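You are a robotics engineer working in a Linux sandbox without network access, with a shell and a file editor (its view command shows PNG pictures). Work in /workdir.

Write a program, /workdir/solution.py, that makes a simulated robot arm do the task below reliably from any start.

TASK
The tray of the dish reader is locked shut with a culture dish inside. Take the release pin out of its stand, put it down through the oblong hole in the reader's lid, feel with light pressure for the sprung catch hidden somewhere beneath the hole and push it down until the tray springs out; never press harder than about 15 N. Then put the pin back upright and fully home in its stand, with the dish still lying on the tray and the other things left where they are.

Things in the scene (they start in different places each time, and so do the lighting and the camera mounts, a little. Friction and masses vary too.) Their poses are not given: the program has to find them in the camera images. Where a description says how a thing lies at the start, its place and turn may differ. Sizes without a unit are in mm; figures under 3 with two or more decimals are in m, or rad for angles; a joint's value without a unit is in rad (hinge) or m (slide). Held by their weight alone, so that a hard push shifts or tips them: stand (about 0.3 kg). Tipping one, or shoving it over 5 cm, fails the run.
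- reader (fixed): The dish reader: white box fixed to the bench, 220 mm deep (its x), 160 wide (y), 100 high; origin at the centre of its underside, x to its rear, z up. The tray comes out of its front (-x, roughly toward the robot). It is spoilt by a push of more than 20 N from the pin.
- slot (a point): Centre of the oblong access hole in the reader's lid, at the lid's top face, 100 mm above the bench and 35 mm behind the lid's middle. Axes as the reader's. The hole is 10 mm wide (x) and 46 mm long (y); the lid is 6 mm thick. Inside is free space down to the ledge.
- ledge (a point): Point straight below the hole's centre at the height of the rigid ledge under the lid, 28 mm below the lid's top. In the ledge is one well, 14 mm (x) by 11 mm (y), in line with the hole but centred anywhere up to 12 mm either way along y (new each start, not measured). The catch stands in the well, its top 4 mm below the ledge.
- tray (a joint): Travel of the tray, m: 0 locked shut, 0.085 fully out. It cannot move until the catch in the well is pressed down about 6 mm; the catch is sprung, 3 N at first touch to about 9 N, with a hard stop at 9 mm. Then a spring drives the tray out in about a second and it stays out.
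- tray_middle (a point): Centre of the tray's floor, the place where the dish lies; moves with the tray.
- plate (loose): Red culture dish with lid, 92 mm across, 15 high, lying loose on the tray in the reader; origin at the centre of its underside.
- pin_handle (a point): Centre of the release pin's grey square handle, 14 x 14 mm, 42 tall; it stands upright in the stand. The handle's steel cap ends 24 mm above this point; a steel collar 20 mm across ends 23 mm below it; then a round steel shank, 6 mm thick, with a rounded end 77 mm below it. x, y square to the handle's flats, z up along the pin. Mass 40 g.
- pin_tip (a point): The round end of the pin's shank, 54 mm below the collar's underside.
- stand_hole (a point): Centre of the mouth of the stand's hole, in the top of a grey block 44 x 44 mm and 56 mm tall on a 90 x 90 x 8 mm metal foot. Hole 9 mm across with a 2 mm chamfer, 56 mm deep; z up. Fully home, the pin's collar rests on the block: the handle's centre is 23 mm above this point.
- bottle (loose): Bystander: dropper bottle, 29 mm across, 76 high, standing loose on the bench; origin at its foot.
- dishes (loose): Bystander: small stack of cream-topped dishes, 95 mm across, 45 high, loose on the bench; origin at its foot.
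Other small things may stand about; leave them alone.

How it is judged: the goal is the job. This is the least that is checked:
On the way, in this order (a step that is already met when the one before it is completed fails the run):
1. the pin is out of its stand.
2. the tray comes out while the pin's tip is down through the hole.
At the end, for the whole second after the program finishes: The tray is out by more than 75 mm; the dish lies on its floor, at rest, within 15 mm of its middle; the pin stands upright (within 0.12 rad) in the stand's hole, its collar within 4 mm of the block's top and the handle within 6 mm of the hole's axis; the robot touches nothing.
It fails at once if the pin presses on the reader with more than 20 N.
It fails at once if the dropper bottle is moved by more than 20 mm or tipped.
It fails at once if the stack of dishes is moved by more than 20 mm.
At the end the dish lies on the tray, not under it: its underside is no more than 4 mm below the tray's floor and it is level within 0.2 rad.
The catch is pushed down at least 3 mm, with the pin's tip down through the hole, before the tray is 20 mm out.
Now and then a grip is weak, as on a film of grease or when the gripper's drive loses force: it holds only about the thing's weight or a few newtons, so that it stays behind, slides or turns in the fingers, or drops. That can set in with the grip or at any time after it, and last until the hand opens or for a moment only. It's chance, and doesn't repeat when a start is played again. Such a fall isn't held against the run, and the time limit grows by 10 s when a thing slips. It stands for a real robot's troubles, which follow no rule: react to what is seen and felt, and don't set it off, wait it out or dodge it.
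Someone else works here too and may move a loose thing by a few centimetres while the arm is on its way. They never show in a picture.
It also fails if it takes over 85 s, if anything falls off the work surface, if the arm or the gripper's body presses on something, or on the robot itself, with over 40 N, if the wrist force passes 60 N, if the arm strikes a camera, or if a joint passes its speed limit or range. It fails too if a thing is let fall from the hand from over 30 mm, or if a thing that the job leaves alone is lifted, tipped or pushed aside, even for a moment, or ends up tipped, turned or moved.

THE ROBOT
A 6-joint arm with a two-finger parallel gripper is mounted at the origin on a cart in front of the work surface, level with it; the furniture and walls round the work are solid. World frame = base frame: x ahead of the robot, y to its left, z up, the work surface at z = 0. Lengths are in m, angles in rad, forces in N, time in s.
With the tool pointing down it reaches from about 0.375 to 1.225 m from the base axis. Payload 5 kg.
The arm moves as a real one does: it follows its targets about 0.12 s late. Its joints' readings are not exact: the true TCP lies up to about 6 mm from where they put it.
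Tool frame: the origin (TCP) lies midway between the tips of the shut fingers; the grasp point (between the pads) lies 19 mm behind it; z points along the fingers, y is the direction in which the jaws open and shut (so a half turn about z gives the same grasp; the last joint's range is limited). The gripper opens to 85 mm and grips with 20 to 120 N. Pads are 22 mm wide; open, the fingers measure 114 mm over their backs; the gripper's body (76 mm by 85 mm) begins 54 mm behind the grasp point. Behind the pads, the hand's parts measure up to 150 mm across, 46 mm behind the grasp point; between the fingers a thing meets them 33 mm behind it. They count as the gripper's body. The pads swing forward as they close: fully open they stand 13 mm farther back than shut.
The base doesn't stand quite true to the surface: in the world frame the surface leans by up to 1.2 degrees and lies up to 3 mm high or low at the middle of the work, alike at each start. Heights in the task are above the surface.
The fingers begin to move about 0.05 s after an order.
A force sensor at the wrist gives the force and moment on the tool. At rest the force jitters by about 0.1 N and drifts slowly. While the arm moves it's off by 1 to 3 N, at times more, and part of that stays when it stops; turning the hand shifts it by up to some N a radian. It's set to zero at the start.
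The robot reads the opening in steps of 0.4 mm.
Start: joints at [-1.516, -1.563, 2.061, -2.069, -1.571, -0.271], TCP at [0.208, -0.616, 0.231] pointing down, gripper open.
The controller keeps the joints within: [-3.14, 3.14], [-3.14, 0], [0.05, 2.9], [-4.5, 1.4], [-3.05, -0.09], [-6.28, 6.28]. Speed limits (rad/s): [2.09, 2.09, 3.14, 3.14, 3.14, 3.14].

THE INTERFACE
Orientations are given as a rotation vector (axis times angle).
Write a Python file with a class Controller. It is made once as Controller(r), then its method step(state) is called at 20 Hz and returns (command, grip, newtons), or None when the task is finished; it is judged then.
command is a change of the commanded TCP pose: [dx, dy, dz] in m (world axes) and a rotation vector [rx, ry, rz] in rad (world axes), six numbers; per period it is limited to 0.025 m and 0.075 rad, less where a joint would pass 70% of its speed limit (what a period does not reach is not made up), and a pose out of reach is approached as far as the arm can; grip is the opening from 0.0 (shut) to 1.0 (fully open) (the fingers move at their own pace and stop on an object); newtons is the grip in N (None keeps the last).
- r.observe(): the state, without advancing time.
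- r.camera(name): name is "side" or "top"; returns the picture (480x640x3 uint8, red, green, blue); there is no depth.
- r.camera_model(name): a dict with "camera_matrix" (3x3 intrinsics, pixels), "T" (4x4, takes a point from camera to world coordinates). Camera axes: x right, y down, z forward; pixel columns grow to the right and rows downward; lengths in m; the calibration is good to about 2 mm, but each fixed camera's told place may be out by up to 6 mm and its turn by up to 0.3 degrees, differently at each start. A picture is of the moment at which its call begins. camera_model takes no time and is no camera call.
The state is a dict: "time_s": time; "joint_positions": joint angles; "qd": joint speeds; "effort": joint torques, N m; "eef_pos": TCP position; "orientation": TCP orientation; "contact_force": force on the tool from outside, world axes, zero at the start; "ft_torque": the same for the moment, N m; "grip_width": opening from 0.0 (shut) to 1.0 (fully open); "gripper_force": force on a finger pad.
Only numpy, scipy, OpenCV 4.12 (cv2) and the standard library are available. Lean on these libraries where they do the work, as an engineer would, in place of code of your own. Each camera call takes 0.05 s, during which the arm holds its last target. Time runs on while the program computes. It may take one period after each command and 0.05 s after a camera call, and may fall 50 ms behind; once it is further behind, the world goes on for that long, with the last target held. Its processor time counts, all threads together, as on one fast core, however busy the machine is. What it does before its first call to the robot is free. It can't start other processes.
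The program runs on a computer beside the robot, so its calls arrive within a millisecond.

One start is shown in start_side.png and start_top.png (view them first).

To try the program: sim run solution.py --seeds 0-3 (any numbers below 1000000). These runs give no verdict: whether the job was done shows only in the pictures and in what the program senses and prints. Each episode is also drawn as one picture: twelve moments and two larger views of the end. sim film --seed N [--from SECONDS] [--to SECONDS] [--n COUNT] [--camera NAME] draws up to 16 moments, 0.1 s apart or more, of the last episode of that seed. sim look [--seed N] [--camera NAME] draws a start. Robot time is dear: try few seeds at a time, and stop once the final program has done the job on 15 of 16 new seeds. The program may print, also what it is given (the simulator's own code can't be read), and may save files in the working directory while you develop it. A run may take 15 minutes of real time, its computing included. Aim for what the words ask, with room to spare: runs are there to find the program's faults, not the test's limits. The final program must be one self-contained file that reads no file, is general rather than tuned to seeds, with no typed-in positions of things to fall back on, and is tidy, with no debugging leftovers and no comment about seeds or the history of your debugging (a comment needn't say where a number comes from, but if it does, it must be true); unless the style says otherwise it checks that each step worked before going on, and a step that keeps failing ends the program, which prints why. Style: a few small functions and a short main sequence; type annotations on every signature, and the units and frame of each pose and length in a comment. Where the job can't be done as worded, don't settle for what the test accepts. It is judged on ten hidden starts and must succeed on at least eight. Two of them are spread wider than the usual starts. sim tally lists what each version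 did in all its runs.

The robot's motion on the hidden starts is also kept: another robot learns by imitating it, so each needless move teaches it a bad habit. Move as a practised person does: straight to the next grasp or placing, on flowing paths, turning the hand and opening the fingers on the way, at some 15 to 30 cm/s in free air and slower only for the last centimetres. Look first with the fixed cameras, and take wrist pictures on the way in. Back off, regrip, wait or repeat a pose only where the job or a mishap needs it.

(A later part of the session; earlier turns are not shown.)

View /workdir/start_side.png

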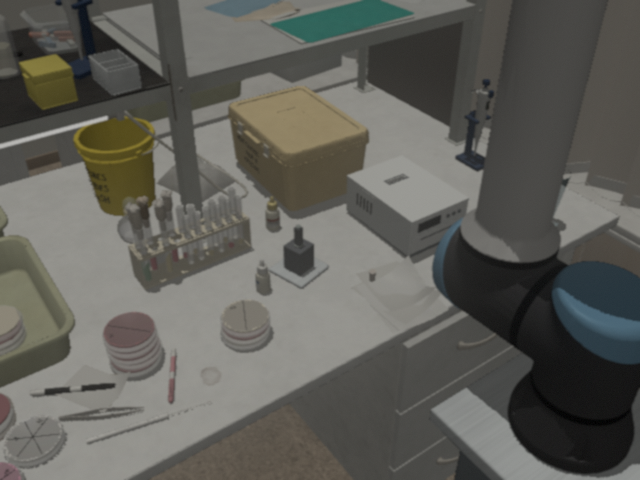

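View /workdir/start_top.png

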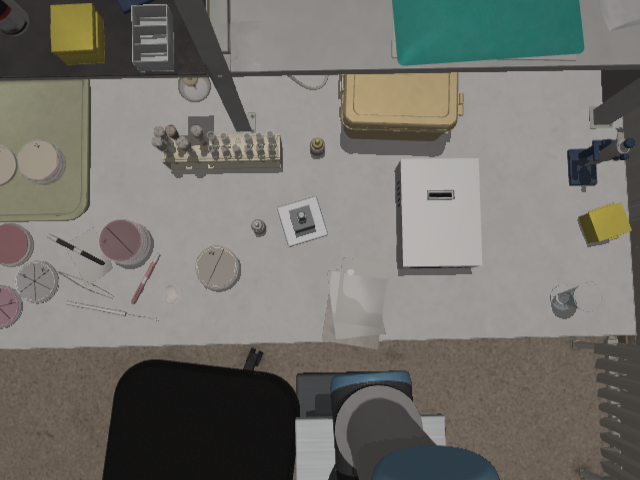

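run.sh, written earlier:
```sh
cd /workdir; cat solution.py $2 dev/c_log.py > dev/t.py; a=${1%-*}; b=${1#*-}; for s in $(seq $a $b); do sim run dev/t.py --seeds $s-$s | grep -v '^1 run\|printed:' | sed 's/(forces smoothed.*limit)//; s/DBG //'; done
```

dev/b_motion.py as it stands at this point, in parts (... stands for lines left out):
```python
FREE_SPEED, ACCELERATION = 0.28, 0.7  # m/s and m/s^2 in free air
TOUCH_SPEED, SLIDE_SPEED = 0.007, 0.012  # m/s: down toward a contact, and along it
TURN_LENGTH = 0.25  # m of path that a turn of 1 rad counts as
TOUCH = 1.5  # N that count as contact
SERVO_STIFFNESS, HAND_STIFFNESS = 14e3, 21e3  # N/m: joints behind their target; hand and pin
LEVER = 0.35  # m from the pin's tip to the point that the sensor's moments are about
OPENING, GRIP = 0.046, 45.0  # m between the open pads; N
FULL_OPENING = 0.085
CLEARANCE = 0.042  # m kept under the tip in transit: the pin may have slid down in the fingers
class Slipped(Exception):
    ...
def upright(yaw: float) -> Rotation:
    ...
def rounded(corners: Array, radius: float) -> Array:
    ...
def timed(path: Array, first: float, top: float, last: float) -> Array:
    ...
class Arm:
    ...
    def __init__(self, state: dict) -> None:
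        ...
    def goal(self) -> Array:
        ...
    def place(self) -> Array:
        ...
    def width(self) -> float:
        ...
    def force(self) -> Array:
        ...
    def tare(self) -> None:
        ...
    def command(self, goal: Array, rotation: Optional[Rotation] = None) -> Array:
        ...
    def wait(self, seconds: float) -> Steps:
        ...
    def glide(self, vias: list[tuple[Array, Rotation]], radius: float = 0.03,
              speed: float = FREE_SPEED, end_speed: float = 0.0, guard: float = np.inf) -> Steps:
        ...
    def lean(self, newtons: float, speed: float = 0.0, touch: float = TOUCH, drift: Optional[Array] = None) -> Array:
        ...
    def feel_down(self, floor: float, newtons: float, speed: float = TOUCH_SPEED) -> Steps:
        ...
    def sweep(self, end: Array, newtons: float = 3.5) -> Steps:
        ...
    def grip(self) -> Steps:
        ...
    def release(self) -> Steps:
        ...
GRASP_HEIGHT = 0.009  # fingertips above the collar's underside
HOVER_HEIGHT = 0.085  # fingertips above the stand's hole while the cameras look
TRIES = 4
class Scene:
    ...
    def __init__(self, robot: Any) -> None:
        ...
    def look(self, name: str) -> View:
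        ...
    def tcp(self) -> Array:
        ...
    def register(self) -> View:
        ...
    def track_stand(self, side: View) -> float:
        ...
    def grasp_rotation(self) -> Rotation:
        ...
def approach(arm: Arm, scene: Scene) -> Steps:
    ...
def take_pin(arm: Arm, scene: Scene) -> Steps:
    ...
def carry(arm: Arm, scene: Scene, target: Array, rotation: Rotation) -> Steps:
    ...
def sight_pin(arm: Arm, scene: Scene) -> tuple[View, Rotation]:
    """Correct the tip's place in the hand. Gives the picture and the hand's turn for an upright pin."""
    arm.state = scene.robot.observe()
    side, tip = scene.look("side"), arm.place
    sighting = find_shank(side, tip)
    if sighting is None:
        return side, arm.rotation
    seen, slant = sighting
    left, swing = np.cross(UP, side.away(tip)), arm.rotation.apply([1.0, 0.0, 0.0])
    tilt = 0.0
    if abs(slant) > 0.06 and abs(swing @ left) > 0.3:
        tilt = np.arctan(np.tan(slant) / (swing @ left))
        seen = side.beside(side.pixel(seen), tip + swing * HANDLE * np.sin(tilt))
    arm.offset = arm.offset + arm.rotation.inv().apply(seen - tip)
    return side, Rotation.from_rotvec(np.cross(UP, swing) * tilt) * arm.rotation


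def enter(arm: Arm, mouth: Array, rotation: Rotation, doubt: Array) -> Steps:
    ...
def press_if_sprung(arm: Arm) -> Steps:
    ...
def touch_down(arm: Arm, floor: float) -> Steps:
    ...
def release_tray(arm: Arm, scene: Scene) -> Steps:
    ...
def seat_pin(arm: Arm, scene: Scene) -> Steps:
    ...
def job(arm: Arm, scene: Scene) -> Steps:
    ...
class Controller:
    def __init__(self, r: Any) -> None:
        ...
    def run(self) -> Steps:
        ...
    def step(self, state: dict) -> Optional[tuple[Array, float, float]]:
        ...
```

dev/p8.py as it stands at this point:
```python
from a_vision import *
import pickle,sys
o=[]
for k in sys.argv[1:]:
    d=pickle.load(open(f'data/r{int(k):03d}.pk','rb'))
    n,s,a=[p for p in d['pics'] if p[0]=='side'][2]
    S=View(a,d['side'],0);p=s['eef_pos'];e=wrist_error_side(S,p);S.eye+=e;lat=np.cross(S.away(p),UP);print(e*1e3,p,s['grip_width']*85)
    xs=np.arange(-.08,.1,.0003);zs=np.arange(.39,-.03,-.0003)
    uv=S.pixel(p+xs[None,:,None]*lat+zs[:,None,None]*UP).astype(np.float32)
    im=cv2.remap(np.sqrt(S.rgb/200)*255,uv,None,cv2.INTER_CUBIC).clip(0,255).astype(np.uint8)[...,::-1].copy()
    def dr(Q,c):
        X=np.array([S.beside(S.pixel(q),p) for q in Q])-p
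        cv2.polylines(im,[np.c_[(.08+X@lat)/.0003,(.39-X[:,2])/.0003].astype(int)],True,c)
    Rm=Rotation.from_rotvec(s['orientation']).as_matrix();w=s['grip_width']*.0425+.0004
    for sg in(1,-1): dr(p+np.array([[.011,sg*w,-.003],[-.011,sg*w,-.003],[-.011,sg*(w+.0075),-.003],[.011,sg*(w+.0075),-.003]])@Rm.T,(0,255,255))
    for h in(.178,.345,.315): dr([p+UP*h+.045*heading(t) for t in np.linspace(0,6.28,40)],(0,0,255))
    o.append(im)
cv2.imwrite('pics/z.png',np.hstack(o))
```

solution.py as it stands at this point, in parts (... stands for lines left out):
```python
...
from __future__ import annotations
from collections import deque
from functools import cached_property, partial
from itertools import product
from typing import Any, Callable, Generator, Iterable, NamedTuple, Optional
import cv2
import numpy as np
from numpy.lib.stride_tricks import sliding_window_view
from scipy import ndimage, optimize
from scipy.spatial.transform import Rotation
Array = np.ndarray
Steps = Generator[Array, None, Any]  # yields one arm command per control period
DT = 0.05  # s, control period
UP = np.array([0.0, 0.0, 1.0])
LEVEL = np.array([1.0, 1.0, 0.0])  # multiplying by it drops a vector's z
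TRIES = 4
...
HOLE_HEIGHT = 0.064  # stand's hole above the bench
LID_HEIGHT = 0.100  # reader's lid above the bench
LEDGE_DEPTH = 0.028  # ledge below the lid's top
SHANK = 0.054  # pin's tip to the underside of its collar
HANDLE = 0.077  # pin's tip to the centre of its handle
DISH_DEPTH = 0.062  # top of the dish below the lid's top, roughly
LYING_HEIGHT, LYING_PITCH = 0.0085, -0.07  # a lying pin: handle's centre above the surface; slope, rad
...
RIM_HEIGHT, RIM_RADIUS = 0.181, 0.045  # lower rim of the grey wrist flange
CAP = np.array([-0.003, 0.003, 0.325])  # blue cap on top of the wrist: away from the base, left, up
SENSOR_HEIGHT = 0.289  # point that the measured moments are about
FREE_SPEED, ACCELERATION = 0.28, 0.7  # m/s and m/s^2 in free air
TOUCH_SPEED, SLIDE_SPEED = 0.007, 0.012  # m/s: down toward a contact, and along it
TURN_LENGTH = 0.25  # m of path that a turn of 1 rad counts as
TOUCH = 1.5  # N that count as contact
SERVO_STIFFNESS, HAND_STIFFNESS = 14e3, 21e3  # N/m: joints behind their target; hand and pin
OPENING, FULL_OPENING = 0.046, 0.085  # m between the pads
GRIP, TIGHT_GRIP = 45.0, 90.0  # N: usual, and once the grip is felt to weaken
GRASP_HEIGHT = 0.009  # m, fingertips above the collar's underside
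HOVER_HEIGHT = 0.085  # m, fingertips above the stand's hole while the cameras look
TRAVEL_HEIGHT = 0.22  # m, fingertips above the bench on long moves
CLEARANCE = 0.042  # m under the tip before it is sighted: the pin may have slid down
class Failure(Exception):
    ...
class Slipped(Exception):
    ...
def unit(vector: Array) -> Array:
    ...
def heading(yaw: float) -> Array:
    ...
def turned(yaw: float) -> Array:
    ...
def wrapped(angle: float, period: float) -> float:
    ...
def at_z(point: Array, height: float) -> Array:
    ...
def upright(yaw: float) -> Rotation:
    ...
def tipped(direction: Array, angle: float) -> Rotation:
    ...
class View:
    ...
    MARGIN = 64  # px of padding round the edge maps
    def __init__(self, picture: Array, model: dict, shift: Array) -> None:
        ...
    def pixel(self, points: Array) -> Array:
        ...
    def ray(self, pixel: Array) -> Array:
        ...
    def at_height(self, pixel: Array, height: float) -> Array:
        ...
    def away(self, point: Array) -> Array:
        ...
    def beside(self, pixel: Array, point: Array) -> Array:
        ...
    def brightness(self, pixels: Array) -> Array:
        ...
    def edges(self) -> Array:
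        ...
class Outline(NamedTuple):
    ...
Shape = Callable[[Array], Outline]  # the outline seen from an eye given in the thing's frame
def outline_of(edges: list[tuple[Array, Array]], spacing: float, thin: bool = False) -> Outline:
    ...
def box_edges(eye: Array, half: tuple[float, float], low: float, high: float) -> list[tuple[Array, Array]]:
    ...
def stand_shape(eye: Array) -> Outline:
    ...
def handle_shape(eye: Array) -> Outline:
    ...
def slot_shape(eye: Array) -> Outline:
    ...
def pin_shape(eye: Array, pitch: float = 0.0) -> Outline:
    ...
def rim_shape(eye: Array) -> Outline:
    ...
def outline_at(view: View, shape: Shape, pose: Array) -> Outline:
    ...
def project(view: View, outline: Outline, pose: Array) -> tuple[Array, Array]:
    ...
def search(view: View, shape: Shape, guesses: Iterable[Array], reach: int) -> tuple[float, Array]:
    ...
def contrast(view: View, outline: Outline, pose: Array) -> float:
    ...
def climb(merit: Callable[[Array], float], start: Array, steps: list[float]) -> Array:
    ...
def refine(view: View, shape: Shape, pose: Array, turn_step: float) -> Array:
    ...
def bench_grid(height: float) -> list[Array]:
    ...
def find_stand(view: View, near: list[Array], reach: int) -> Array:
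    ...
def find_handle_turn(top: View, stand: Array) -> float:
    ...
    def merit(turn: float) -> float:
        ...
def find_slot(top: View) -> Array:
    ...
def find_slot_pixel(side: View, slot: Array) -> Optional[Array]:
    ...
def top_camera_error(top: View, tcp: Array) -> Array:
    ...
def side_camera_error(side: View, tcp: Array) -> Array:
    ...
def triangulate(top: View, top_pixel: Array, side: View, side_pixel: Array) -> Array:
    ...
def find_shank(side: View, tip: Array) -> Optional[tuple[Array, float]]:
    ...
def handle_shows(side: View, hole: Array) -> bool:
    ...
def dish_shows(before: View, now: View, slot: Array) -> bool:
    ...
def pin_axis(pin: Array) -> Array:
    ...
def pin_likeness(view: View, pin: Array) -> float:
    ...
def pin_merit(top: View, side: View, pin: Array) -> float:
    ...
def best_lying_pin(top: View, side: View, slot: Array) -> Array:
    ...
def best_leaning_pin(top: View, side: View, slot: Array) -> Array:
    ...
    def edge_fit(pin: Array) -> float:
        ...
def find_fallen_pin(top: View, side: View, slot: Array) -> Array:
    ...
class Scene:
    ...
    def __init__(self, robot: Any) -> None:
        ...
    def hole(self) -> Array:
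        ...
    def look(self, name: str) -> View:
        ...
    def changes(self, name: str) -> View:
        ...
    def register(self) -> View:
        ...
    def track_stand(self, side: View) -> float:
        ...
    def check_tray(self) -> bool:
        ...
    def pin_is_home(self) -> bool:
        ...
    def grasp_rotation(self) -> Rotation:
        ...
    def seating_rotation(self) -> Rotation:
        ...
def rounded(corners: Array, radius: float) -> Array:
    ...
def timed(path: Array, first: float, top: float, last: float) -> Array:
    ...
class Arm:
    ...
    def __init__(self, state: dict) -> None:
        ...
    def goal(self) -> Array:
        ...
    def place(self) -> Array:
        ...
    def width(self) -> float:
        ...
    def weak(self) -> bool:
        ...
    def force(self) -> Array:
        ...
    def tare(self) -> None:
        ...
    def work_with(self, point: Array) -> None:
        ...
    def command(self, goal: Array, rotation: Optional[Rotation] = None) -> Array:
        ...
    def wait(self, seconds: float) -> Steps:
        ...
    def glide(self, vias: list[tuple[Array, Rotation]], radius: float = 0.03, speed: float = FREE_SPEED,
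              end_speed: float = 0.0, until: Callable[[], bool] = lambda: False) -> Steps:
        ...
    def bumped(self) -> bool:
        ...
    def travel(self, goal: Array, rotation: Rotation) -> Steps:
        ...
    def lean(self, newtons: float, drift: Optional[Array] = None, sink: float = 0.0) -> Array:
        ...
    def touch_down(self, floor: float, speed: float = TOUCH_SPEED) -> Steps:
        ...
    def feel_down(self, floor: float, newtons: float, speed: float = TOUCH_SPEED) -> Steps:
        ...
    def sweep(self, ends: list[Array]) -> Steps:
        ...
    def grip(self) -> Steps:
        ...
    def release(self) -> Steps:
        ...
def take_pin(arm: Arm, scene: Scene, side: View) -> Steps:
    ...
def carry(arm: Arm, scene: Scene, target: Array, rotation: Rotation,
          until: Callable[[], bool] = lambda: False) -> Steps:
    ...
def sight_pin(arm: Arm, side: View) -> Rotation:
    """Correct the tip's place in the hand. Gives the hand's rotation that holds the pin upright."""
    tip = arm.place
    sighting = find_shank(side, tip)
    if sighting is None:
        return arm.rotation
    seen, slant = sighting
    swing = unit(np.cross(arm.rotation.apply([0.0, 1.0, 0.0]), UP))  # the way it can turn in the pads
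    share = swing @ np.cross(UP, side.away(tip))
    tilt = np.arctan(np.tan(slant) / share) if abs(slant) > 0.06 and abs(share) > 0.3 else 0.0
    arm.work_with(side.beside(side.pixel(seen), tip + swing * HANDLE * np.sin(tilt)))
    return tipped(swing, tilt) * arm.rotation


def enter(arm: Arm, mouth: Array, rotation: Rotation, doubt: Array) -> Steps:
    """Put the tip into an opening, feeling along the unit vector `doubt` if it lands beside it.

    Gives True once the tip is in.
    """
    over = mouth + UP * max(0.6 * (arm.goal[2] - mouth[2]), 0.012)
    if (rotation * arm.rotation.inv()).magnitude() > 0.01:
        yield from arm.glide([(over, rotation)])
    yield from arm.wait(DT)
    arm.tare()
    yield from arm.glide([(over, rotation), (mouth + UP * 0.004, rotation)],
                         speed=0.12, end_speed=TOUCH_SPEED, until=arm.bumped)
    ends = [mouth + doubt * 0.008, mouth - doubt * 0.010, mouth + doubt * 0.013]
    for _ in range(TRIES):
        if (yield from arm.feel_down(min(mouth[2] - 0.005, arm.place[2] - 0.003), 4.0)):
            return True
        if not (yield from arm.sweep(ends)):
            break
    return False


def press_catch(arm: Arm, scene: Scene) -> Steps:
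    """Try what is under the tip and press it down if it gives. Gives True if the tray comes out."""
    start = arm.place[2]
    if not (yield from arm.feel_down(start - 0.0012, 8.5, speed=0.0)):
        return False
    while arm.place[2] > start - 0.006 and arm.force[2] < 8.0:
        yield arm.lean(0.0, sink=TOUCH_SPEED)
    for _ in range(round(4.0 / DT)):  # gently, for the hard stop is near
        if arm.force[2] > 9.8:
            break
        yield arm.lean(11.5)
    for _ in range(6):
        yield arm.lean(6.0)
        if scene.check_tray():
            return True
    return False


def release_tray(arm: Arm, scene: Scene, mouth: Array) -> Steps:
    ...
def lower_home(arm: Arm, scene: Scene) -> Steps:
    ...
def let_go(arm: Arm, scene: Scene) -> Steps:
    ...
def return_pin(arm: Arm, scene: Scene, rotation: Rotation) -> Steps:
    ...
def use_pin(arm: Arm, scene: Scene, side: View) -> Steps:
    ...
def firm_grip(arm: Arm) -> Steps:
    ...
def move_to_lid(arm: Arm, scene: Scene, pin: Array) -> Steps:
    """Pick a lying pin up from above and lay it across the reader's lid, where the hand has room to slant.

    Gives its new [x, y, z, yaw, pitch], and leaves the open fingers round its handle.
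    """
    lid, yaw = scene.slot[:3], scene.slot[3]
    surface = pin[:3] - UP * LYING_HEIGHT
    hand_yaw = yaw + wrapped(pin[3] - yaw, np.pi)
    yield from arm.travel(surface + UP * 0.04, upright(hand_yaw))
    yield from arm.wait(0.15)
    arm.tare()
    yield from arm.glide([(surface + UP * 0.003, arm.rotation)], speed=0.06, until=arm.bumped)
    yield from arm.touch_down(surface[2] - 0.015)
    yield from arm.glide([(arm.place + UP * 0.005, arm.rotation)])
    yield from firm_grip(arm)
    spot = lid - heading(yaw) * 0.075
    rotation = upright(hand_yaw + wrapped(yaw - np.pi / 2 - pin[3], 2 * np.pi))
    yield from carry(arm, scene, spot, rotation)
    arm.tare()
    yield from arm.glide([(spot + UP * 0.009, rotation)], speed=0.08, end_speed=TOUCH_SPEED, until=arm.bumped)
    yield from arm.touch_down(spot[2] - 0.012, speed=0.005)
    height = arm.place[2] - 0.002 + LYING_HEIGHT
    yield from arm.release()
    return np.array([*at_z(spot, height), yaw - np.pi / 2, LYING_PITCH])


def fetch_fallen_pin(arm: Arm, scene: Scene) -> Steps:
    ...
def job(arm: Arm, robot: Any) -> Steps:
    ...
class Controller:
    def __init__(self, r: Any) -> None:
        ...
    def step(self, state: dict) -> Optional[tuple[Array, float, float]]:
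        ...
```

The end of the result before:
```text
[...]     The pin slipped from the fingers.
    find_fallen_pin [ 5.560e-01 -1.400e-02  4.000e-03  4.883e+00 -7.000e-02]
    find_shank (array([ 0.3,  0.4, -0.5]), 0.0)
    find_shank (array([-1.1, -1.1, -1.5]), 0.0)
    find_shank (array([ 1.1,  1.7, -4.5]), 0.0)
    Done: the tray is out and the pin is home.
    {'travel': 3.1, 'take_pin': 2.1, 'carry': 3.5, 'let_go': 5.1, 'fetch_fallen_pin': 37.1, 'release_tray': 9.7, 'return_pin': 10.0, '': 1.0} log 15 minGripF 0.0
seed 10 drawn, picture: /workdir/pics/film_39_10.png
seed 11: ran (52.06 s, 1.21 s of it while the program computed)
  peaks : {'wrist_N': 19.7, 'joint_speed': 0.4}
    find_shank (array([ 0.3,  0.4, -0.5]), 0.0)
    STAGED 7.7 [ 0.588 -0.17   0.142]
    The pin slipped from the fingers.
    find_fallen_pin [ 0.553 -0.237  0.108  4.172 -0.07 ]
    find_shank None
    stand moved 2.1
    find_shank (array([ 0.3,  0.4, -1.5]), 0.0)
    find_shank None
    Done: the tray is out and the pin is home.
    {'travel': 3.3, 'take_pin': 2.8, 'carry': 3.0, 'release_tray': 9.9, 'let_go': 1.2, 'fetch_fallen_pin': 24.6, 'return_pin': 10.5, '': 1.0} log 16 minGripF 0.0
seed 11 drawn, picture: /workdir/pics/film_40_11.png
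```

```bash
cd /workdir; python3 - <<'E'
import pickle,numpy as np
np.set_printoptions(suppress=True,precision=1,linewidth=200)
for k in(15,16):
    L=pickle.load(open(f'data/r0{k}.pk','rb'))['log'];last=None
    segs=[]
    for l in L:
        if l[0]!=last: segs.append([l[0],l[1]['time_s'],0,l[3],0]);last=l[0]
        segs[-1][2]=max(segs[-1][2],np.linalg.norm(l[1]['contact_force']));segs[-1][4]=l[1]['grip_width']*85
    for s in segs:
        if 'fetch' in s[0] or k==15: print(s[0][-50:],round(s[1],2),'F',round(s[2],1),s[3]*1e3,round(s[4],1))
E
sim film --seed 10 --from 14 --to 35 --n 12 --camera side
```

View /workdir/pics/film_39_10.png

```text
travel/glide 0.0 F 3.1 [ 208.  -615.8  231.3] 46.0
use_pin/take_pin/glide 4.59 F 2.1 [477.5 236.6 154.7] 46.0
use_pin/take_pin/grip 5.57 F 0.8 [473.5 236.5  72.6] 17.9
use_pin/carry/glide 5.92 F 3.5 [473.7 236.5   4.6] 13.2
let_go/release 7.87 F 5.1 [570.3 -27.  223.8] 21.2
let_go/glide 8.12 F 1.0 [580.5 -55.8 223.8] 46.0
fetch_fallen_pin/travel/glide 8.57 F 2.8 [580.8 -56.1 249.2] 46.0
fetch_fallen_pin/move_to_lid/travel/glide 10.97 F 3.0 [ 317.3 -484.2  220. ] 46.0
fetch_fallen_pin/move_to_lid/wait 14.97 F 1.2 [555.9 -14.   41.3] 46.0
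fetch_fallen_pin/move_to_lid/glide 15.12 F 1.1 [555.9 -14.   36. ] 46.0
fetch_fallen_pin/move_to_lid/touch_down 15.88 F 23.8 [556.1 -14.    2.6] 46.0
fetch_fallen_pin/move_to_lid/glide 16.68 F 37.1 [556.3 -14.1  -5.7] 46.0
fetch_fallen_pin/move_to_lid/firm_grip/grip 16.88 F 0.6 [555.9 -14.   -3. ] 17.9
fetch_fallen_pin/move_to_lid/carry/glide 17.18 F 3.4 [556.4 -14.1  -0.6] 12.4
fetch_fallen_pin/move_to_lid/carry/wait 19.12 F 1.6 [ 565.9 -187.5  142.5] 12.4
fetch_fallen_pin/move_to_lid/glide 19.23 F 1.6 [ 565.8 -187.6  138.5] 12.4
fetch_fallen_pin/move_to_lid/touch_down 19.77 F 2.7 [ 565.9 -187.6  109.6] 12.4
fetch_fallen_pin/move_to_lid/release 20.73 F 5.6 [ 566.1 -187.7  100.6] 25.9
fetch_fallen_pin/glide 20.93 F 1.3 [ 566.  -187.6  100.5] 46.0
fetch_fallen_pin/wait 22.27 F 0.5 [ 567.5 -181.2  112.6] 46.0
fetch_fallen_pin/firm_grip/grip 22.38 F 0.4 [ 567.4 -180.9  110.2] 17.9
fetch_fallen_pin/return_pin/carry/glide 22.68 F 2.9 [ 582.5 -112.6  112.6] 12.4
fetch_fallen_pin/return_pin/carry/wait 25.57 F 1.6 [472.4 237.  106.3] 12.4
fetch_fallen_pin/return_pin/enter/wait 25.68 F 1.2 [472.7 237.4 101.1] 12.4
fetch_fallen_pin/return_pin/enter/glide 25.84 F 1.6 [472.8 237.5 100.1] 12.4
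fetch_fallen_pin/return_pin/enter/feel_down 26.34 F 1.7 [472.6 236.9  68.1] 12.4
fetch_fallen_pin/return_pin/lower_home/glide 27.79 F 1.4 [472.9 237.   53.2] 12.4
fetch_fallen_pin/return_pin/lower_home/touch_down 28.49 F 3.7 [472.9 236.9  13.4] 12.4
fetch_fallen_pin/return_pin/let_go/release 29.89 F 8.0 [473.2 238.4  72.7] 25.6
fetch_fallen_pin/return_pin/let_go/glide 30.14 F 2.4 [473.1 238.4  72.7] 46.0
use_pin/take_pin/glide 30.79 F 1.9 [473.4 238.6 138.3] 46.0
use_pin/take_pin/grip 34.49 F 1.0 [472.1 237.4  73.1] 17.9
use_pin/carry/glide 34.84 F 2.7 [472.3 237.4   4.6] 13.2
use_pin/carry/wait 37.74 F 1.4 [ 637.3 -211.4  142.7] 13.2
use_pin/release_tray/enter/wait 37.84 F 1.1 [ 636.2 -212.5  137. ] 13.2
use_pin/release_tray/enter/glide 37.94 F 2.0 [ 636.3 -212.6  136.2] 13.2
use_pin/release_tray/enter/feel_down 38.44 F 1.4 [ 637.3 -211.6  105. ] 13.2
use_pin/release_tray/glide 39.84 F 1.1 [ 637.4 -211.6   90.6] 13.2
use_pin/release_tray/touch_down 40.34 F 2.3 [ 637.5 -211.6   76.2] 13.2
use_pin/release_tray/press_catch/feel_down 41.39 F 5.1 [ 637.6 -211.7   66.2] 13.2
use_pin/release_tray/press_catch 41.84 F 9.7 [ 637.7 -210.4   64.8] 13.2
use_pin/return_pin/carry/glide 45.19 F 9.8 [ 638.1 -209.4   53.2] 13.2
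use_pin/return_pin/carry/wait 48.14 F 1.7 [472.3 237.2 106.1] 13.2
use_pin/return_pin/enter/wait 48.24 F 0.3 [473.3 238.9  97.1] 13.2
use_pin/return_pin/enter/glide 48.34 F 1.7 [473.4 238.9  96.2] 13.2
use_pin/return_pin/enter/feel_down 48.79 F 2.3 [473.2 237.4  68.5] 13.2
use_pin/return_pin/lower_home/glide 50.19 F 1.1 [473.2 237.4  53.6] 13.2
use_pin/return_pin/lower_home/touch_down 50.89 F 6.9 [473.2 237.4  13.4] 13.2
use_pin/return_pin/let_go/release 53.09 F 10.0 [473.2 237.1  67.6] 19.4
use_pin/return_pin/let_go/glide 53.29 F 3.2 [472.8 237.1  67.6] 46.0
 53.99 F 1.0 [473.1 237.2 138.8] 46.0
fetch_fallen_pin/travel/glide 9.0 F 2.9 [ 588.1 -171.3  192.2] 46.0
fetch_fallen_pin/move_to_lid/travel/glide 11.2 F 2.6 [ 317.7 -484.6  219.9] 46.0
fetch_fallen_pin/move_to_lid/wait 14.96 F 1.2 [ 552.6 -237.3  144.9] 46.0
fetch_fallen_pin/move_to_lid/glide 15.11 F 1.5 [ 552.7 -237.3  139.5] 46.0
fetch_fallen_pin/move_to_lid/touch_down 15.86 F 14.9 [ 552.8 -237.3  106.1] 46.0
fetch_fallen_pin/move_to_lid/glide 16.91 F 24.6 [ 552.9 -237.5   96.1] 46.0
fetch_fallen_pin/move_to_lid/firm_grip/grip 17.11 F 0.9 [ 552.6 -237.2   98.5] 17.9
fetch_fallen_pin/move_to_lid/carry/glide 17.41 F 2.4 [ 552.9 -237.5  101.1] 12.4
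fetch_fallen_pin/move_to_lid/carry/wait 18.76 F 1.2 [ 518.3 -142.9  146. ] 12.4
fetch_fallen_pin/move_to_lid/glide 18.86 F 1.2 [ 518.1 -142.7  142. ] 12.4
fetch_fallen_pin/move_to_lid/touch_down 19.41 F 4.7 [ 518.2 -142.7  113.1] 12.4
fetch_fallen_pin/move_to_lid/release 20.56 F 7.1 [ 518.5 -142.8  103.2] 25.6
fetch_fallen_pin/glide 20.76 F 1.6 [ 518.2 -142.7  103.2] 46.0
fetch_fallen_pin/wait 22.11 F 0.9 [ 520.2 -136.3  115.2] 46.0
fetch_fallen_pin/firm_grip/grip 22.21 F 0.4 [ 520.1 -136.1  112.8] 17.9
fetch_fallen_pin/return_pin/carry/glide 22.51 F 3.4 [539.2 -68.9 115.1] 12.1
fetch_fallen_pin/return_pin/carry/wait 25.01 F 2.0 [569.9  56.2 109.3] 12.1
fetch_fallen_pin/return_pin/enter/wait 25.11 F 1.7 [569.9  56.1 104.8] 12.1
fetch_fallen_pin/return_pin/enter/glide 25.26 F 1.9 [570.1  56.2 103.8] 12.1
fetch_fallen_pin/return_pin/enter/feel_down 25.76 F 1.9 [570.   56.2  71.4] 12.1
fetch_fallen_pin/return_pin/lower_home/glide 27.21 F 1.4 [570.2  56.2  56.5] 12.1
fetch_fallen_pin/return_pin/lower_home/touch_down 27.91 F 4.1 [570.3  56.3  16.6] 12.1
fetch_fallen_pin/return_pin/let_go/release 29.41 F 7.1 [571.1  58.3  74.9] 25.2
fetch_fallen_pin/return_pin/let_go/glide 29.66 F 2.0 [570.9  58.4  74.9] 46.0
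picture: /workdir/pics/part_1_10.png
```

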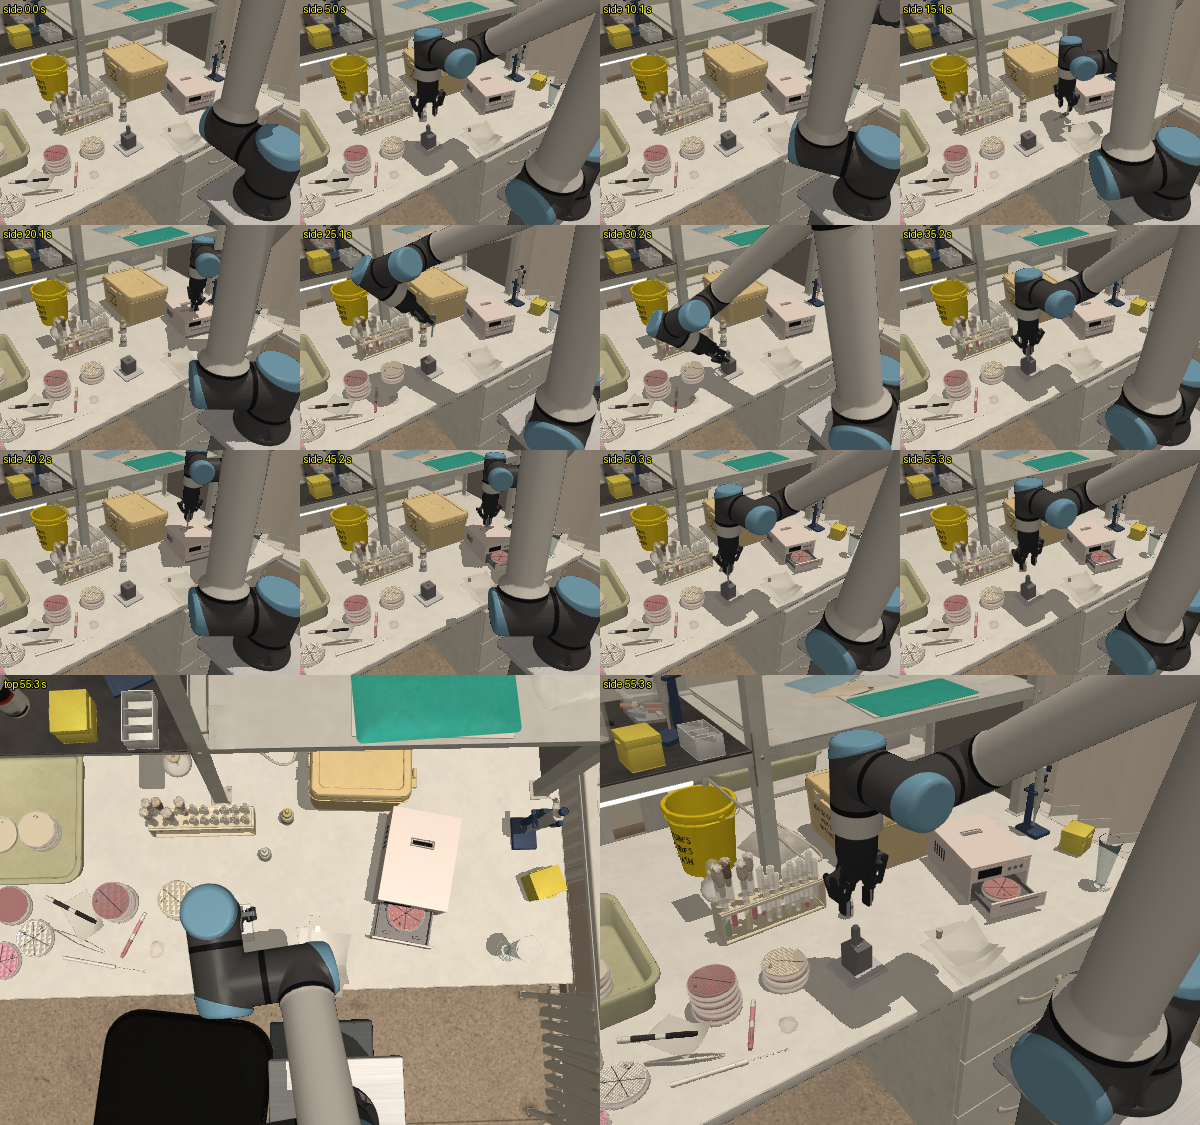

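```bash
cd /workdir; python3 - <<'E'
s=open('solution.py').read()
s=s.replace('''    yield from arm.glide([(surface + UP * 0.003, arm.rotation)], speed=0.06, until=arm.bumped)
    yield from arm.touch_down(surface[2] - 0.015)
    yield from arm.glide([(arm.place + UP * 0.005, arm.rotation)])
''','''    yield from arm.glide([(surface + UP * 0.009, arm.rotation)], speed=0.06, until=arm.bumped)
    if (yield from arm.touch_down(surface[2] + 0.004, speed=0.004)):
        yield from arm.glide([(arm.place + UP * 0.006, arm.rotation)])
''')
s=s.replace("(spot + UP * 0.009, rotation)], speed=0.08, end_speed=TOUCH_SPEED","(spot + UP * 0.010, rotation)], speed=0.08, end_speed=0.005")
s=s.replace("    height = arm.place[2] - 0.002 + LYING_HEIGHT\n","").replace("*at_z(spot, height), yaw","*(spot + UP * LYING_HEIGHT), yaw")
s=s.replace('''start - 0.006 and arm.force[2] < 8.0:
        yield arm.lean(0.0, sink=TOUCH_SPEED)
    for _ in range(round(4.0 / DT)):  # gently, for the hard stop is near
        if arm.force[2] > 9.8:
            break
        yield arm.lean(11.5)
''','''start - 0.0065 and arm.force[2] < 8.0:
        yield arm.lean(0.0, sink=TOUCH_SPEED)
    yield from arm.feel_down(start - 0.04, 11.5, speed=0.0)  # gently, for the hard stop is near
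''')
s=s.replace('''    arm.work_with(side.beside(side.pixel(seen), tip + swing * HANDLE * np.sin(tilt)))
''','''    seen = side.beside(side.pixel(seen), tip + swing * HANDLE * np.sin(tilt))
    arm.work_with(seen if abs(seen[2] - tip[2]) > 0.003 else at_z(seen, tip[2]))  # less is within the picture's error
''')
open('solution.py','w').write(s)
E
mk(){ (cat dev/drop.py; echo "WHEN=lambda n,p,a: $1"; echo "$2") > dev/d.py; }
mk "'return_pin' in n" "WIDE=16.5"; bash dev/run.sh 17-17 dev/d.py
cat > dev/fake.py <<'E'


_OFF=np.array([-.03,.03,0]);_n={'t':0,'e':0}
_tr=Arm.travel
def _travel(s,g,r):
    _n['t']+=1; yield from _tr(s,g+(_OFF if _n['t']==1 else 0),r)
Arm.travel=_travel
_rg=Scene.register
def _reg(s):
    v=_rg(s); s.stand[:3]+=_OFF; return v
Scene.register=_reg
_en=enter
def enter(arm,mouth,rot,doubt):
    r=yield from _en(arm,mouth+doubt*MISS[_n['e']%2],rot,doubt); _n['e']+=1; print('entered',r,((arm.place-mouth)*1e3).round(1)); return r
MISS=(-.0065,-.008)
_F=Controller
class Controller(_F):
    def step(s,st):
        a=s.arm
        if not hasattr(s,'done') and a.holding and a.place[2]>.015: s.w=1
        if hasattr(s,'w') and not hasattr(s,'done'):
            if a.holding: st=dict(st,gripper_force=13.)
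            else: s.done=1
        return super().step(st)
E
bash dev/run.sh 18-18 dev/fake.py
cat > dev/seg.py <<'E'
import pickle,numpy as np,sys
np.set_printoptions(suppress=True,precision=1,linewidth=200)
for k in sys.argv[1:]:
    L=pickle.load(open(f'data/r{int(k):03d}.pk','rb'))['log'];last=None;segs=[]
    for l in L:
        if l[0]!=last: segs.append([l[0],l[1]['time_s'],0,l[3],0]);last=l[0]
        segs[-1][2]=max(segs[-1][2],np.linalg.norm(l[1]['contact_force']));segs[-1][4]=l[1]['grip_width']*85
    for s in segs: print(s[0][-50:],round(s[1],2),'F',round(s[2],1),s[3]*1e3,round(s[4],1))
E
python3 dev/seg.py 17 18
```

```text
seed 17: ran (24.54 s, 0.44 s of it while the program computed)
  peaks : {'wrist_N': 10.28, 'joint_speed': 0.26}
    find_shank (array([-0.7, -0.7,  0.5]), 0.0)
    STAGED 16.1833 [ 0.634 -0.2    0.056]
    find_shank (array([ 0.6,  0.8, -1.5]), 0.0)
    Done: the tray is out and the pin is home.
    {'travel': 3.3, 'take_pin': 2.0, 'carry': 3.0, 'release_tray': 11.1, 'return_pin': 10.9, '': 1.6} log 17 minGripF 9.5
seed 17 drawn, picture: /workdir/pics/film_41_17.png
seed 18: ran (36.81 s, 0.41 s of it while the program computed)
  peaks : {'wrist_N': 10.66, 'joint_speed': 0.29}
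    stand moved 41.5
    The grip is weak: setting the pin down to grip it afresh.
    find_shank (array([-0.3, -0.4, -1.5]), 0.0)
    entered True [-0.7  0.2 -5.2]
    find_shank (array([ 0.9,  1.2, -2. ]), 0.0)
    entered True [-13.1   9.5  -7.2]
    stand moved 16.4
    find_shank (array([ 0.,  0., -2.]), 0.0)
    entered True [-2.2  1.5 -5.9]
    stand moved 2.7
    Done: the tray is out and the pin is home.
    {'_travel': 2.6, 'take_pin': 2.0, 'carry': 4.8, 'lower_home': 6.0, 'let_go': 8.4, 'release_tray': 11.0, 'return_pin': 10.6, '': 1.5} log 18 minGripF 44.0
seed 18 drawn, picture: /workdir/pics/film_42_18.png
travel/glide 0.0 F 3.3 [ 208.  -615.8  231.3] 46.0
use_pin/take_pin/glide 4.06 F 2.0 [513.   95.2 154.7] 46.0
use_pin/take_pin/grip 4.98 F 1.2 [516.5  94.   75.6] 17.9
use_pin/carry/glide 5.33 F 3.0 [516.8  93.9   7.2] 15.0
use_pin/carry/wait 7.83 F 1.7 [ 632.6 -212.9  147.5] 15.0
use_pin/release_tray/enter/wait 7.93 F 0.6 [ 631.8 -213.7  143.4] 15.0
use_pin/release_tray/enter/glide 8.03 F 2.4 [ 631.9 -213.8  142.6] 15.0
use_pin/release_tray/enter/feel_down 8.53 F 1.5 [ 632.6 -213.   110.1] 15.0
use_pin/release_tray/glide 9.93 F 0.8 [ 632.8 -213.1   95.6] 15.0
use_pin/release_tray/touch_down 10.43 F 2.2 [ 632.8 -213.1   81.1] 15.0
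use_pin/release_tray/press_catch/feel_down 11.68 F 8.1 [ 633.  -213.2   69.8] 15.0
use_pin/release_tray/sweep 11.98 F 8.4 [ 633.2 -213.2   69.6] 15.0
use_pin/release_tray/touch_down 13.08 F 3.3 [ 633.6 -201.    68.8] 15.0
use_pin/release_tray/press_catch/feel_down 13.63 F 5.0 [ 633.9 -199.8   65.6] 15.0
use_pin/release_tray/press_catch 14.18 F 7.4 [ 634.  -199.8   64.4] 15.0
use_pin/release_tray/press_catch/feel_down 15.03 F 10.8 [ 633.8 -199.8   59.1] 15.0
use_pin/release_tray/press_catch 16.13 F 11.1 [ 634.  -199.9   56.2] 15.0
use_pin/return_pin/carry/glide 16.18 F 10.9 [ 634.  -199.9   56.2] 13.9
use_pin/return_pin/carry/wait 18.53 F 1.1 [515.7  94.4 108.6] 13.9
use_pin/return_pin/enter/wait 18.63 F 0.8 [516.3  95.2 104.1] 13.9
use_pin/return_pin/enter/glide 18.79 F 1.0 [516.5  95.2 103.1] 13.9
use_pin/return_pin/enter/feel_down 19.29 F 1.1 [515.8  94.2  70.8] 13.9
use_pin/return_pin/lower_home/glide 20.69 F 1.9 [516.   94.2  56.2] 13.9
use_pin/return_pin/lower_home/touch_down 21.39 F 5.4 [515.9  94.2  16. ] 13.9
use_pin/return_pin/let_go/release 22.34 F 8.4 [516.2  94.2  70.4] 19.7
use_pin/return_pin/let_go/glide 22.54 F 2.5 [515.9  94.2  70.3] 46.0
 23.24 F 1.6 [516.2  94.2 141.3] 46.0
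_travel/travel/glide 0.0 F 2.6 [ 208.1 -615.8  231.4] 46.0
use_pin/take_pin/glide 4.28 F 2.0 [439.2 182.2 154.7] 46.0
use_pin/take_pin/grip 5.36 F 1.1 [463.2 150.6  74.6] 17.9
use_pin/carry/glide 5.71 F 2.5 [463.4 150.6   6.6] 13.9
use_pin/carry/wait 6.11 F 4.8 [463.2 150.6  35.2] 12.8
use_pin/lower_home/glide 6.21 F 2.4 [464.  150.6  32.4] 12.8
use_pin/lower_home/touch_down 6.56 F 6.0 [462.9 150.6  15.1] 12.8
use_pin/let_go/release 7.51 F 8.4 [463.2 150.6  69.7] 25.9
use_pin/let_go/glide 7.71 F 2.0 [462.9 150.6  69.7] 46.0
use_pin/take_pin/glide 8.41 F 1.6 [463.3 150.6 140.7] 46.0
use_pin/take_pin/grip 9.31 F 0.7 [463.8 150.5  74.7] 17.9
use_pin/carry/glide 9.66 F 3.5 [463.9 150.4   6.6] 13.5
use_pin/carry/wait 12.11 F 1.6 [ 603.3 -140.3  143.7] 13.5
use_pin/release_tray/enter/enter/wait 12.21 F 1.4 [ 602.9 -140.8  139.6] 13.5
use_pin/release_tray/enter/enter/glide 12.31 F 1.5 [ 603.1 -140.9  138.8] 13.5
use_pin/release_tray/enter/enter/feel_down 12.81 F 5.6 [ 597.2 -138.9  106.5] 13.5
use_pin/release_tray/enter/enter/sweep 13.66 F 4.2 [ 597.3 -139.    96.9] 13.5
use_pin/release_tray/enter/enter/feel_down 14.71 F 3.0 [ 602.3 -140.3   95. ] 13.5
use_pin/release_tray/glide 15.41 F 1.3 [ 602.8 -140.3   91.5] 13.5
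use_pin/release_tray/touch_down 15.91 F 1.7 [ 602.8 -140.3   77.2] 13.5
use_pin/release_tray/press_catch/feel_down 16.76 F 7.1 [ 602.9 -140.3   68.7] 13.5
use_pin/release_tray/press_catch 17.41 F 6.1 [ 603.  -138.9   67.3] 13.5
use_pin/release_tray/press_catch/feel_down 18.26 F 11.0 [ 603.3 -137.5   62. ] 13.5
use_pin/release_tray/press_catch 20.61 F 11.0 [ 603.4 -137.6   55.4] 13.5
use_pin/return_pin/carry/glide 20.66 F 10.6 [ 603.3 -137.6   55.3] 13.5
use_pin/return_pin/carry/wait 23.01 F 1.9 [463.9 150.3 108.1] 13.5
use_pin/return_pin/enter/enter/wait 23.11 F 1.6 [464.7 151.5 103.6] 13.5
use_pin/return_pin/enter/enter/glide 23.21 F 1.3 [464.8 151.6 102.6] 13.5
use_pin/return_pin/enter/enter/feel_down 23.71 F 4.6 [457.5 155.3  70.5] 13.5
use_pin/return_pin/enter/enter/sweep 24.66 F 4.8 [457.7 155.3  59.9] 13.5
use_pin/return_pin/enter/enter/feel_down 26.76 F 1.4 [451.7 159.5  56.5] 13.5
use_pin/return_pin/lower_home/glide 27.26 F 1.3 [450.8 160.1  53.5] 13.5
use_pin/return_pin/lower_home/touch_down 27.91 F 4.0 [450.8 160.1  15.7] 13.5
use_pin/return_pin/glide 28.86 F 7.5 [451.  160.1   6.6] 13.5
use_pin/return_pin/wait 29.66 F 1.2 [451.2 160.1  97.2] 13.5
use_pin/return_pin/enter/enter/wait 29.76 F 1.0 [451.1 160.1 101.7] 13.5
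use_pin/return_pin/enter/enter/glide 29.91 F 1.4 [450.8 160.1 102.6] 13.5
use_pin/return_pin/enter/enter/feel_down 30.41 F 5.2 [445.9 164.1  70.4] 13.5
use_pin/return_pin/enter/enter/sweep 31.36 F 4.7 [446.1 164.2  59.9] 13.5
use_pin/return_pin/enter/enter/feel_down 32.46 F 1.3 [449.8 161.3  58.1] 13.5
use_pin/return_pin/lower_home/glide 33.01 F 1.5 [449.  161.9  54.8] 13.5
use_pin/return_pin/lower_home/touch_down 33.66 F 4.7 [449.  161.9  15.9] 13.5
use_pin/return_pin/let_go/release 34.61 F 8.2 [448.6 161.1  69.6] 19.4
use_pin/return_pin/let_go/glide 34.81 F 2.1 [448.3 161.1  69.5] 46.0
 35.51 F 1.5 [448.6 161.1 140.7] 46.0
```

```bash
cd /workdir; python3 - <<'E'
s=open('solution.py').read()
a=s.index("def enter(");b=s.index("def press_catch")
s=s[:a]+'''def enter(arm: Arm, mouth: Array, rotation: Rotation, doubt: Array) -> Steps:
    """Put the tip into an opening. Gives True once it is in.

    If it lands beside the opening it tries to either side along the unit vector `doubt`,
    lifting in between so as not to drag the stand.
    """
    over = mouth + UP * max(0.6 * (arm.goal[2] - mouth[2]), 0.012)
    if (rotation * arm.rotation.inv()).magnitude() > 0.01:
        yield from arm.glide([(over, rotation)])
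    yield from arm.wait(DT)
    arm.tare()
    yield from arm.glide([(over, rotation), (mouth + UP * 0.004, rotation)],
                         speed=0.12, end_speed=TOUCH_SPEED, until=arm.bumped)
    for aside in (0.0, 0.005, -0.005, 0.010, -0.010):
        if aside:
            height = arm.place[2] + 0.003
            yield from arm.glide([(at_z(point, height), rotation) for point in (arm.goal, mouth + doubt * aside)],
                                 radius=0.002, speed=0.03)
        if (yield from arm.feel_down(min(mouth[2] - 0.005, arm.place[2] - 0.007), 4.0)):
            return True
    return False


'''+s[b:]
open('solution.py','w').write(s)
E
mk(){ (cat dev/drop.py; echo "WHEN=lambda n,p,a: $1"; echo "$2") > dev/d.py; }
mk "'return_pin' in n and p[2]>.066" "WIDE=19"; bash dev/run.sh 17-17 dev/d.py
sed -i 's/^_OFF=np.array(\[-.03,.03,0\])/_OFF=np.array([.035,.02,0])/; s/MISS=(-.0065,-.008)/MISS=(.0065,-.008)/; s/a.place\[2\]>.015/False/' dev/fake.py;  bash dev/run.sh 19-19 dev/fake.py
mk "'return_pin' in n and p[1]>-.03" ""; bash dev/run.sh 20-20 dev/d.py
python3 dev/seg.py 19 | tail -32;  python3 dev/seg.py 21 | tail -32
```

```text
seed 17: ran (46.55 s, 2.15 s of it while the program computed)
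  peaks : {'wrist_N': 10.36, 'joint_speed': 0.39}
    find_shank (array([-0.7, -0.7,  0. ]), 0.0)
    STAGED 16.475 [ 0.634 -0.199  0.07 ]
    The pin slipped from the fingers.
    find_fallen_pin [ 0.604 -0.196  0.109  3.102 -0.07 ]
    The pin slipped from the fingers.
    find_fallen_pin [ 0.629 -0.25   0.124 -1.64   0.526]
    find_shank (array([ -9.7, -13.1,   0.6]), -0.25)
    Done: the tray is out and the pin is home.
    {'travel': 3.1, 'take_pin': 2.4, 'carry': 2.9, 'release_tray': 11.0, 'return_pin': 10.7, 'let_go': 3.2, 'fetch_fallen_pin': 6.2, '': 0.8} log 19 minGripF 0.0
seed 17 drawn, picture: /workdir/pics/film_43_17.png
seed 19: ran (26.88 s, 0.38 s of it while the program computed)
  peaks : {'wrist_N': 10.68, 'joint_speed': 0.23}
    stand moved 40.1
    find_shank (array([ 0.7,  0.7, -2. ]), 0.0)
    entered True [ 1.4 -0.4 -5.2]
    find_shank (array([ 0.3,  0.5, -2.5]), 0.03)
    entered True [-2.1  1.4 -5.4]
    Done: the tray is out and the pin is home.
    {'_travel': 3.0, 'take_pin': 1.9, 'carry': 2.6, 'release_tray': 10.7, 'return_pin': 10.2, '': 0.9} log 20 minGripF 44.3
seed 19 drawn, picture: /workdir/pics/film_44_19.png
seed 20: ran (41.7 s, 1.3 s of it while the program computed)
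  peaks : {'wrist_N': 10.59, 'joint_speed': 0.4}
    find_shank (array([-0., -0.,  0.]), -0.03)
    STAGED 16.8167 [ 0.582 -0.024  0.165]
    The pin slipped from the fingers.
    find_fallen_pin [ 0.506 -0.028  0.009  3.965 -0.07 ]
    find_shank (array([-0.5, -0.7,  6.5]), -0.03)
    Done: the tray is out and the pin is home.
    {'travel': 3.1, 'take_pin': 1.7, 'carry': 2.6, 'release_tray': 11.1, 'return_pin': 10.8, 'let_go': 2.2, 'fetch_fallen_pin': 8.9, '': 1.4} log 21 minGripF 0.0
seed 20 drawn, picture: /workdir/pics/film_45_20.png
use_pin/release_tray/touch_down 13.03 F 4.1 [ 634.  -200.9   68.8] 15.0
use_pin/release_tray/press_catch/feel_down 13.57 F 5.1 [ 634.3 -199.7   65.6] 15.0
use_pin/release_tray/press_catch 14.12 F 7.4 [ 634.3 -199.7   64.4] 15.0
use_pin/release_tray/press_catch/feel_down 14.97 F 10.8 [ 634.2 -199.7   59.1] 15.0
use_pin/release_tray/press_catch 16.07 F 11.0 [ 634.4 -199.9   56.3] 15.0
use_pin/return_pin/carry/glide 16.12 F 10.7 [ 634.4 -199.8   56.3] 13.2
let_go/release 17.07 F 3.2 [ 618.9 -159.7  226.9] 21.2
let_go/glide 17.32 F 1.3 [ 608.7 -134.8  228.9] 46.0
fetch_fallen_pin/travel/glide 17.77 F 2.5 [ 608.7 -134.5  254.3] 46.0
fetch_fallen_pin/move_to_lid/travel/glide 20.07 F 3.1 [ 317.5 -484.9  220. ] 46.0
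fetch_fallen_pin/move_to_lid/wait 23.43 F 0.9 [ 604.  -195.6  146.1] 46.0
fetch_fallen_pin/move_to_lid/glide 23.58 F 1.3 [ 604.  -195.6  140.9] 46.0
fetch_fallen_pin/move_to_lid/touch_down 24.23 F 1.1 [ 604.1 -195.7  113.5] 46.0
fetch_fallen_pin/move_to_lid/firm_grip/grip 25.63 F 0.5 [ 604.1 -195.7  104.6] 0.0
let_go/release 26.33 F 0.4 [ 604.1 -195.7  104.1] 20.8
let_go/glide 26.58 F 1.4 [ 604.2 -195.6  104.1] 46.0
fetch_fallen_pin/travel/glide 27.08 F 2.5 [ 604.4 -195.8  141.1] 46.0
fetch_fallen_pin/glide 33.7 F 1.2 [ 626.1 -286.5  170.4] 46.0
fetch_fallen_pin/wait 34.8 F 0.7 [ 629.  -247.3  125.5] 46.0
fetch_fallen_pin/firm_grip/grip 34.9 F 1.4 [ 629.  -244.9  123.1] 17.9
fetch_fallen_pin/glide 35.2 F 6.2 [ 633.4 -184.1   85.4] 16.4
fetch_fallen_pin/return_pin/carry/glide 35.9 F 5.0 [ 631.  -218.5  105.7] 16.4
fetch_fallen_pin/return_pin/carry/wait 38.45 F 1.5 [515.2  94.5 108.6] 16.4
fetch_fallen_pin/return_pin/enter/glide 38.55 F 1.5 [515.   74.   95.9] 16.4
fetch_fallen_pin/return_pin/enter/wait 39.35 F 0.6 [516.   92.6  82.2] 16.4
fetch_fallen_pin/return_pin/enter/glide 39.4 F 0.9 [516.   93.3  81.8] 16.4
fetch_fallen_pin/return_pin/enter/feel_down 39.7 F 1.1 [516.2  94.2  70.7] 16.4
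fetch_fallen_pin/return_pin/lower_home/glide 41.1 F 1.9 [516.1  94.2  56.2] 16.4
fetch_fallen_pin/return_pin/lower_home/touch_down 41.8 F 2.4 [516.1  94.2  16.1] 16.4
fetch_fallen_pin/return_pin/let_go/release 44.4 F 5.7 [514.5  93.8  81.3] 22.3
fetch_fallen_pin/return_pin/let_go/glide 44.6 F 1.6 [514.3  93.8  81.2] 46.0
 45.25 F 0.8 [514.6  93.8 141.4] 46.0
use_pin/release_tray/touch_down 12.47 F 3.8 [ 600.6 -156.6   70.6] 13.5
use_pin/release_tray/press_catch/feel_down 13.02 F 5.2 [ 600.9 -155.4   67.5] 13.5
use_pin/release_tray/press_catch 13.57 F 7.5 [ 600.7 -155.3   66.2] 13.5
use_pin/release_tray/press_catch/feel_down 14.42 F 11.0 [ 600.7 -155.4   60.9] 13.5
use_pin/release_tray/press_catch 15.47 F 11.1 [ 600.9 -155.5   58.2] 13.5
use_pin/return_pin/carry/glide 15.52 F 10.8 [ 600.8 -155.5   58.2] 13.2
let_go/release 17.42 F 2.2 [568.7  73.  190.7] 21.2
let_go/glide 17.67 F 2.1 [568.3  73.4 175.2] 46.0
fetch_fallen_pin/travel/glide 18.12 F 3.3 [568.7  73.3 200.6] 46.0
fetch_fallen_pin/move_to_lid/travel/glide 21.07 F 2.8 [ 317.  -483.9  220. ] 46.0
fetch_fallen_pin/move_to_lid/wait 25.39 F 1.6 [506.1 -27.9  45.7] 46.0
fetch_fallen_pin/move_to_lid/glide 25.54 F 1.7 [506.1 -27.9  40.4] 46.0
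fetch_fallen_pin/move_to_lid/touch_down 26.19 F 1.4 [506.3 -28.   12.9] 46.0
fetch_fallen_pin/move_to_lid/firm_grip/grip 27.59 F 0.9 [506.3 -28.    3.9] 17.9
fetch_fallen_pin/move_to_lid/carry/glide 27.89 F 4.6 [506.4 -28.    3.5] 12.4
fetch_fallen_pin/move_to_lid/carry/wait 29.94 F 2.2 [ 525.9 -162.5  146.9] 12.4
fetch_fallen_pin/move_to_lid/glide 30.04 F 1.9 [ 525.8 -162.5  142.9] 12.4
fetch_fallen_pin/move_to_lid/touch_down 30.59 F 2.9 [ 525.9 -162.6  114.7] 12.4
fetch_fallen_pin/move_to_lid/release 31.89 F 5.4 [ 526.1 -162.7  104.2] 25.6
fetch_fallen_pin/glide 32.09 F 2.2 [ 525.9 -162.6  104.2] 46.0
fetch_fallen_pin/wait 33.44 F 1.9 [ 526. -156.  114.] 46.0
fetch_fallen_pin/firm_grip/grip 33.54 F 1.9 [ 525.9 -155.8  111.6] 17.9
fetch_fallen_pin/return_pin/carry/glide 33.84 F 3.7 [525.4 -85.8 114. ] 12.1
fetch_fallen_pin/return_pin/carry/wait 36.39 F 2.1 [568.2  73.4 109.9] 12.1
fetch_fallen_pin/return_pin/enter/wait 36.49 F 1.0 [567.6  72.6 111.9] 12.1
fetch_fallen_pin/return_pin/enter/glide 36.65 F 2.2 [567.9  72.7 111. ] 12.1
fetch_fallen_pin/return_pin/enter/feel_down 37.2 F 1.7 [568.4  73.3  72.2] 12.1
fetch_fallen_pin/return_pin/lower_home/glide 38.6 F 1.5 [568.5  73.1  57.4] 12.1
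fetch_fallen_pin/return_pin/lower_home/touch_down 39.3 F 4.5 [568.4  73.1  17.3] 12.1
fetch_fallen_pin/return_pin/let_go/release 39.5 F 8.9 [569.1  75.7  75.7] 25.6
fetch_fallen_pin/return_pin/let_go/glide 39.75 F 2.3 [569.   75.7  75.6] 46.0
 40.4 F 1.4 [569.3  75.8 142.1] 46.0
```

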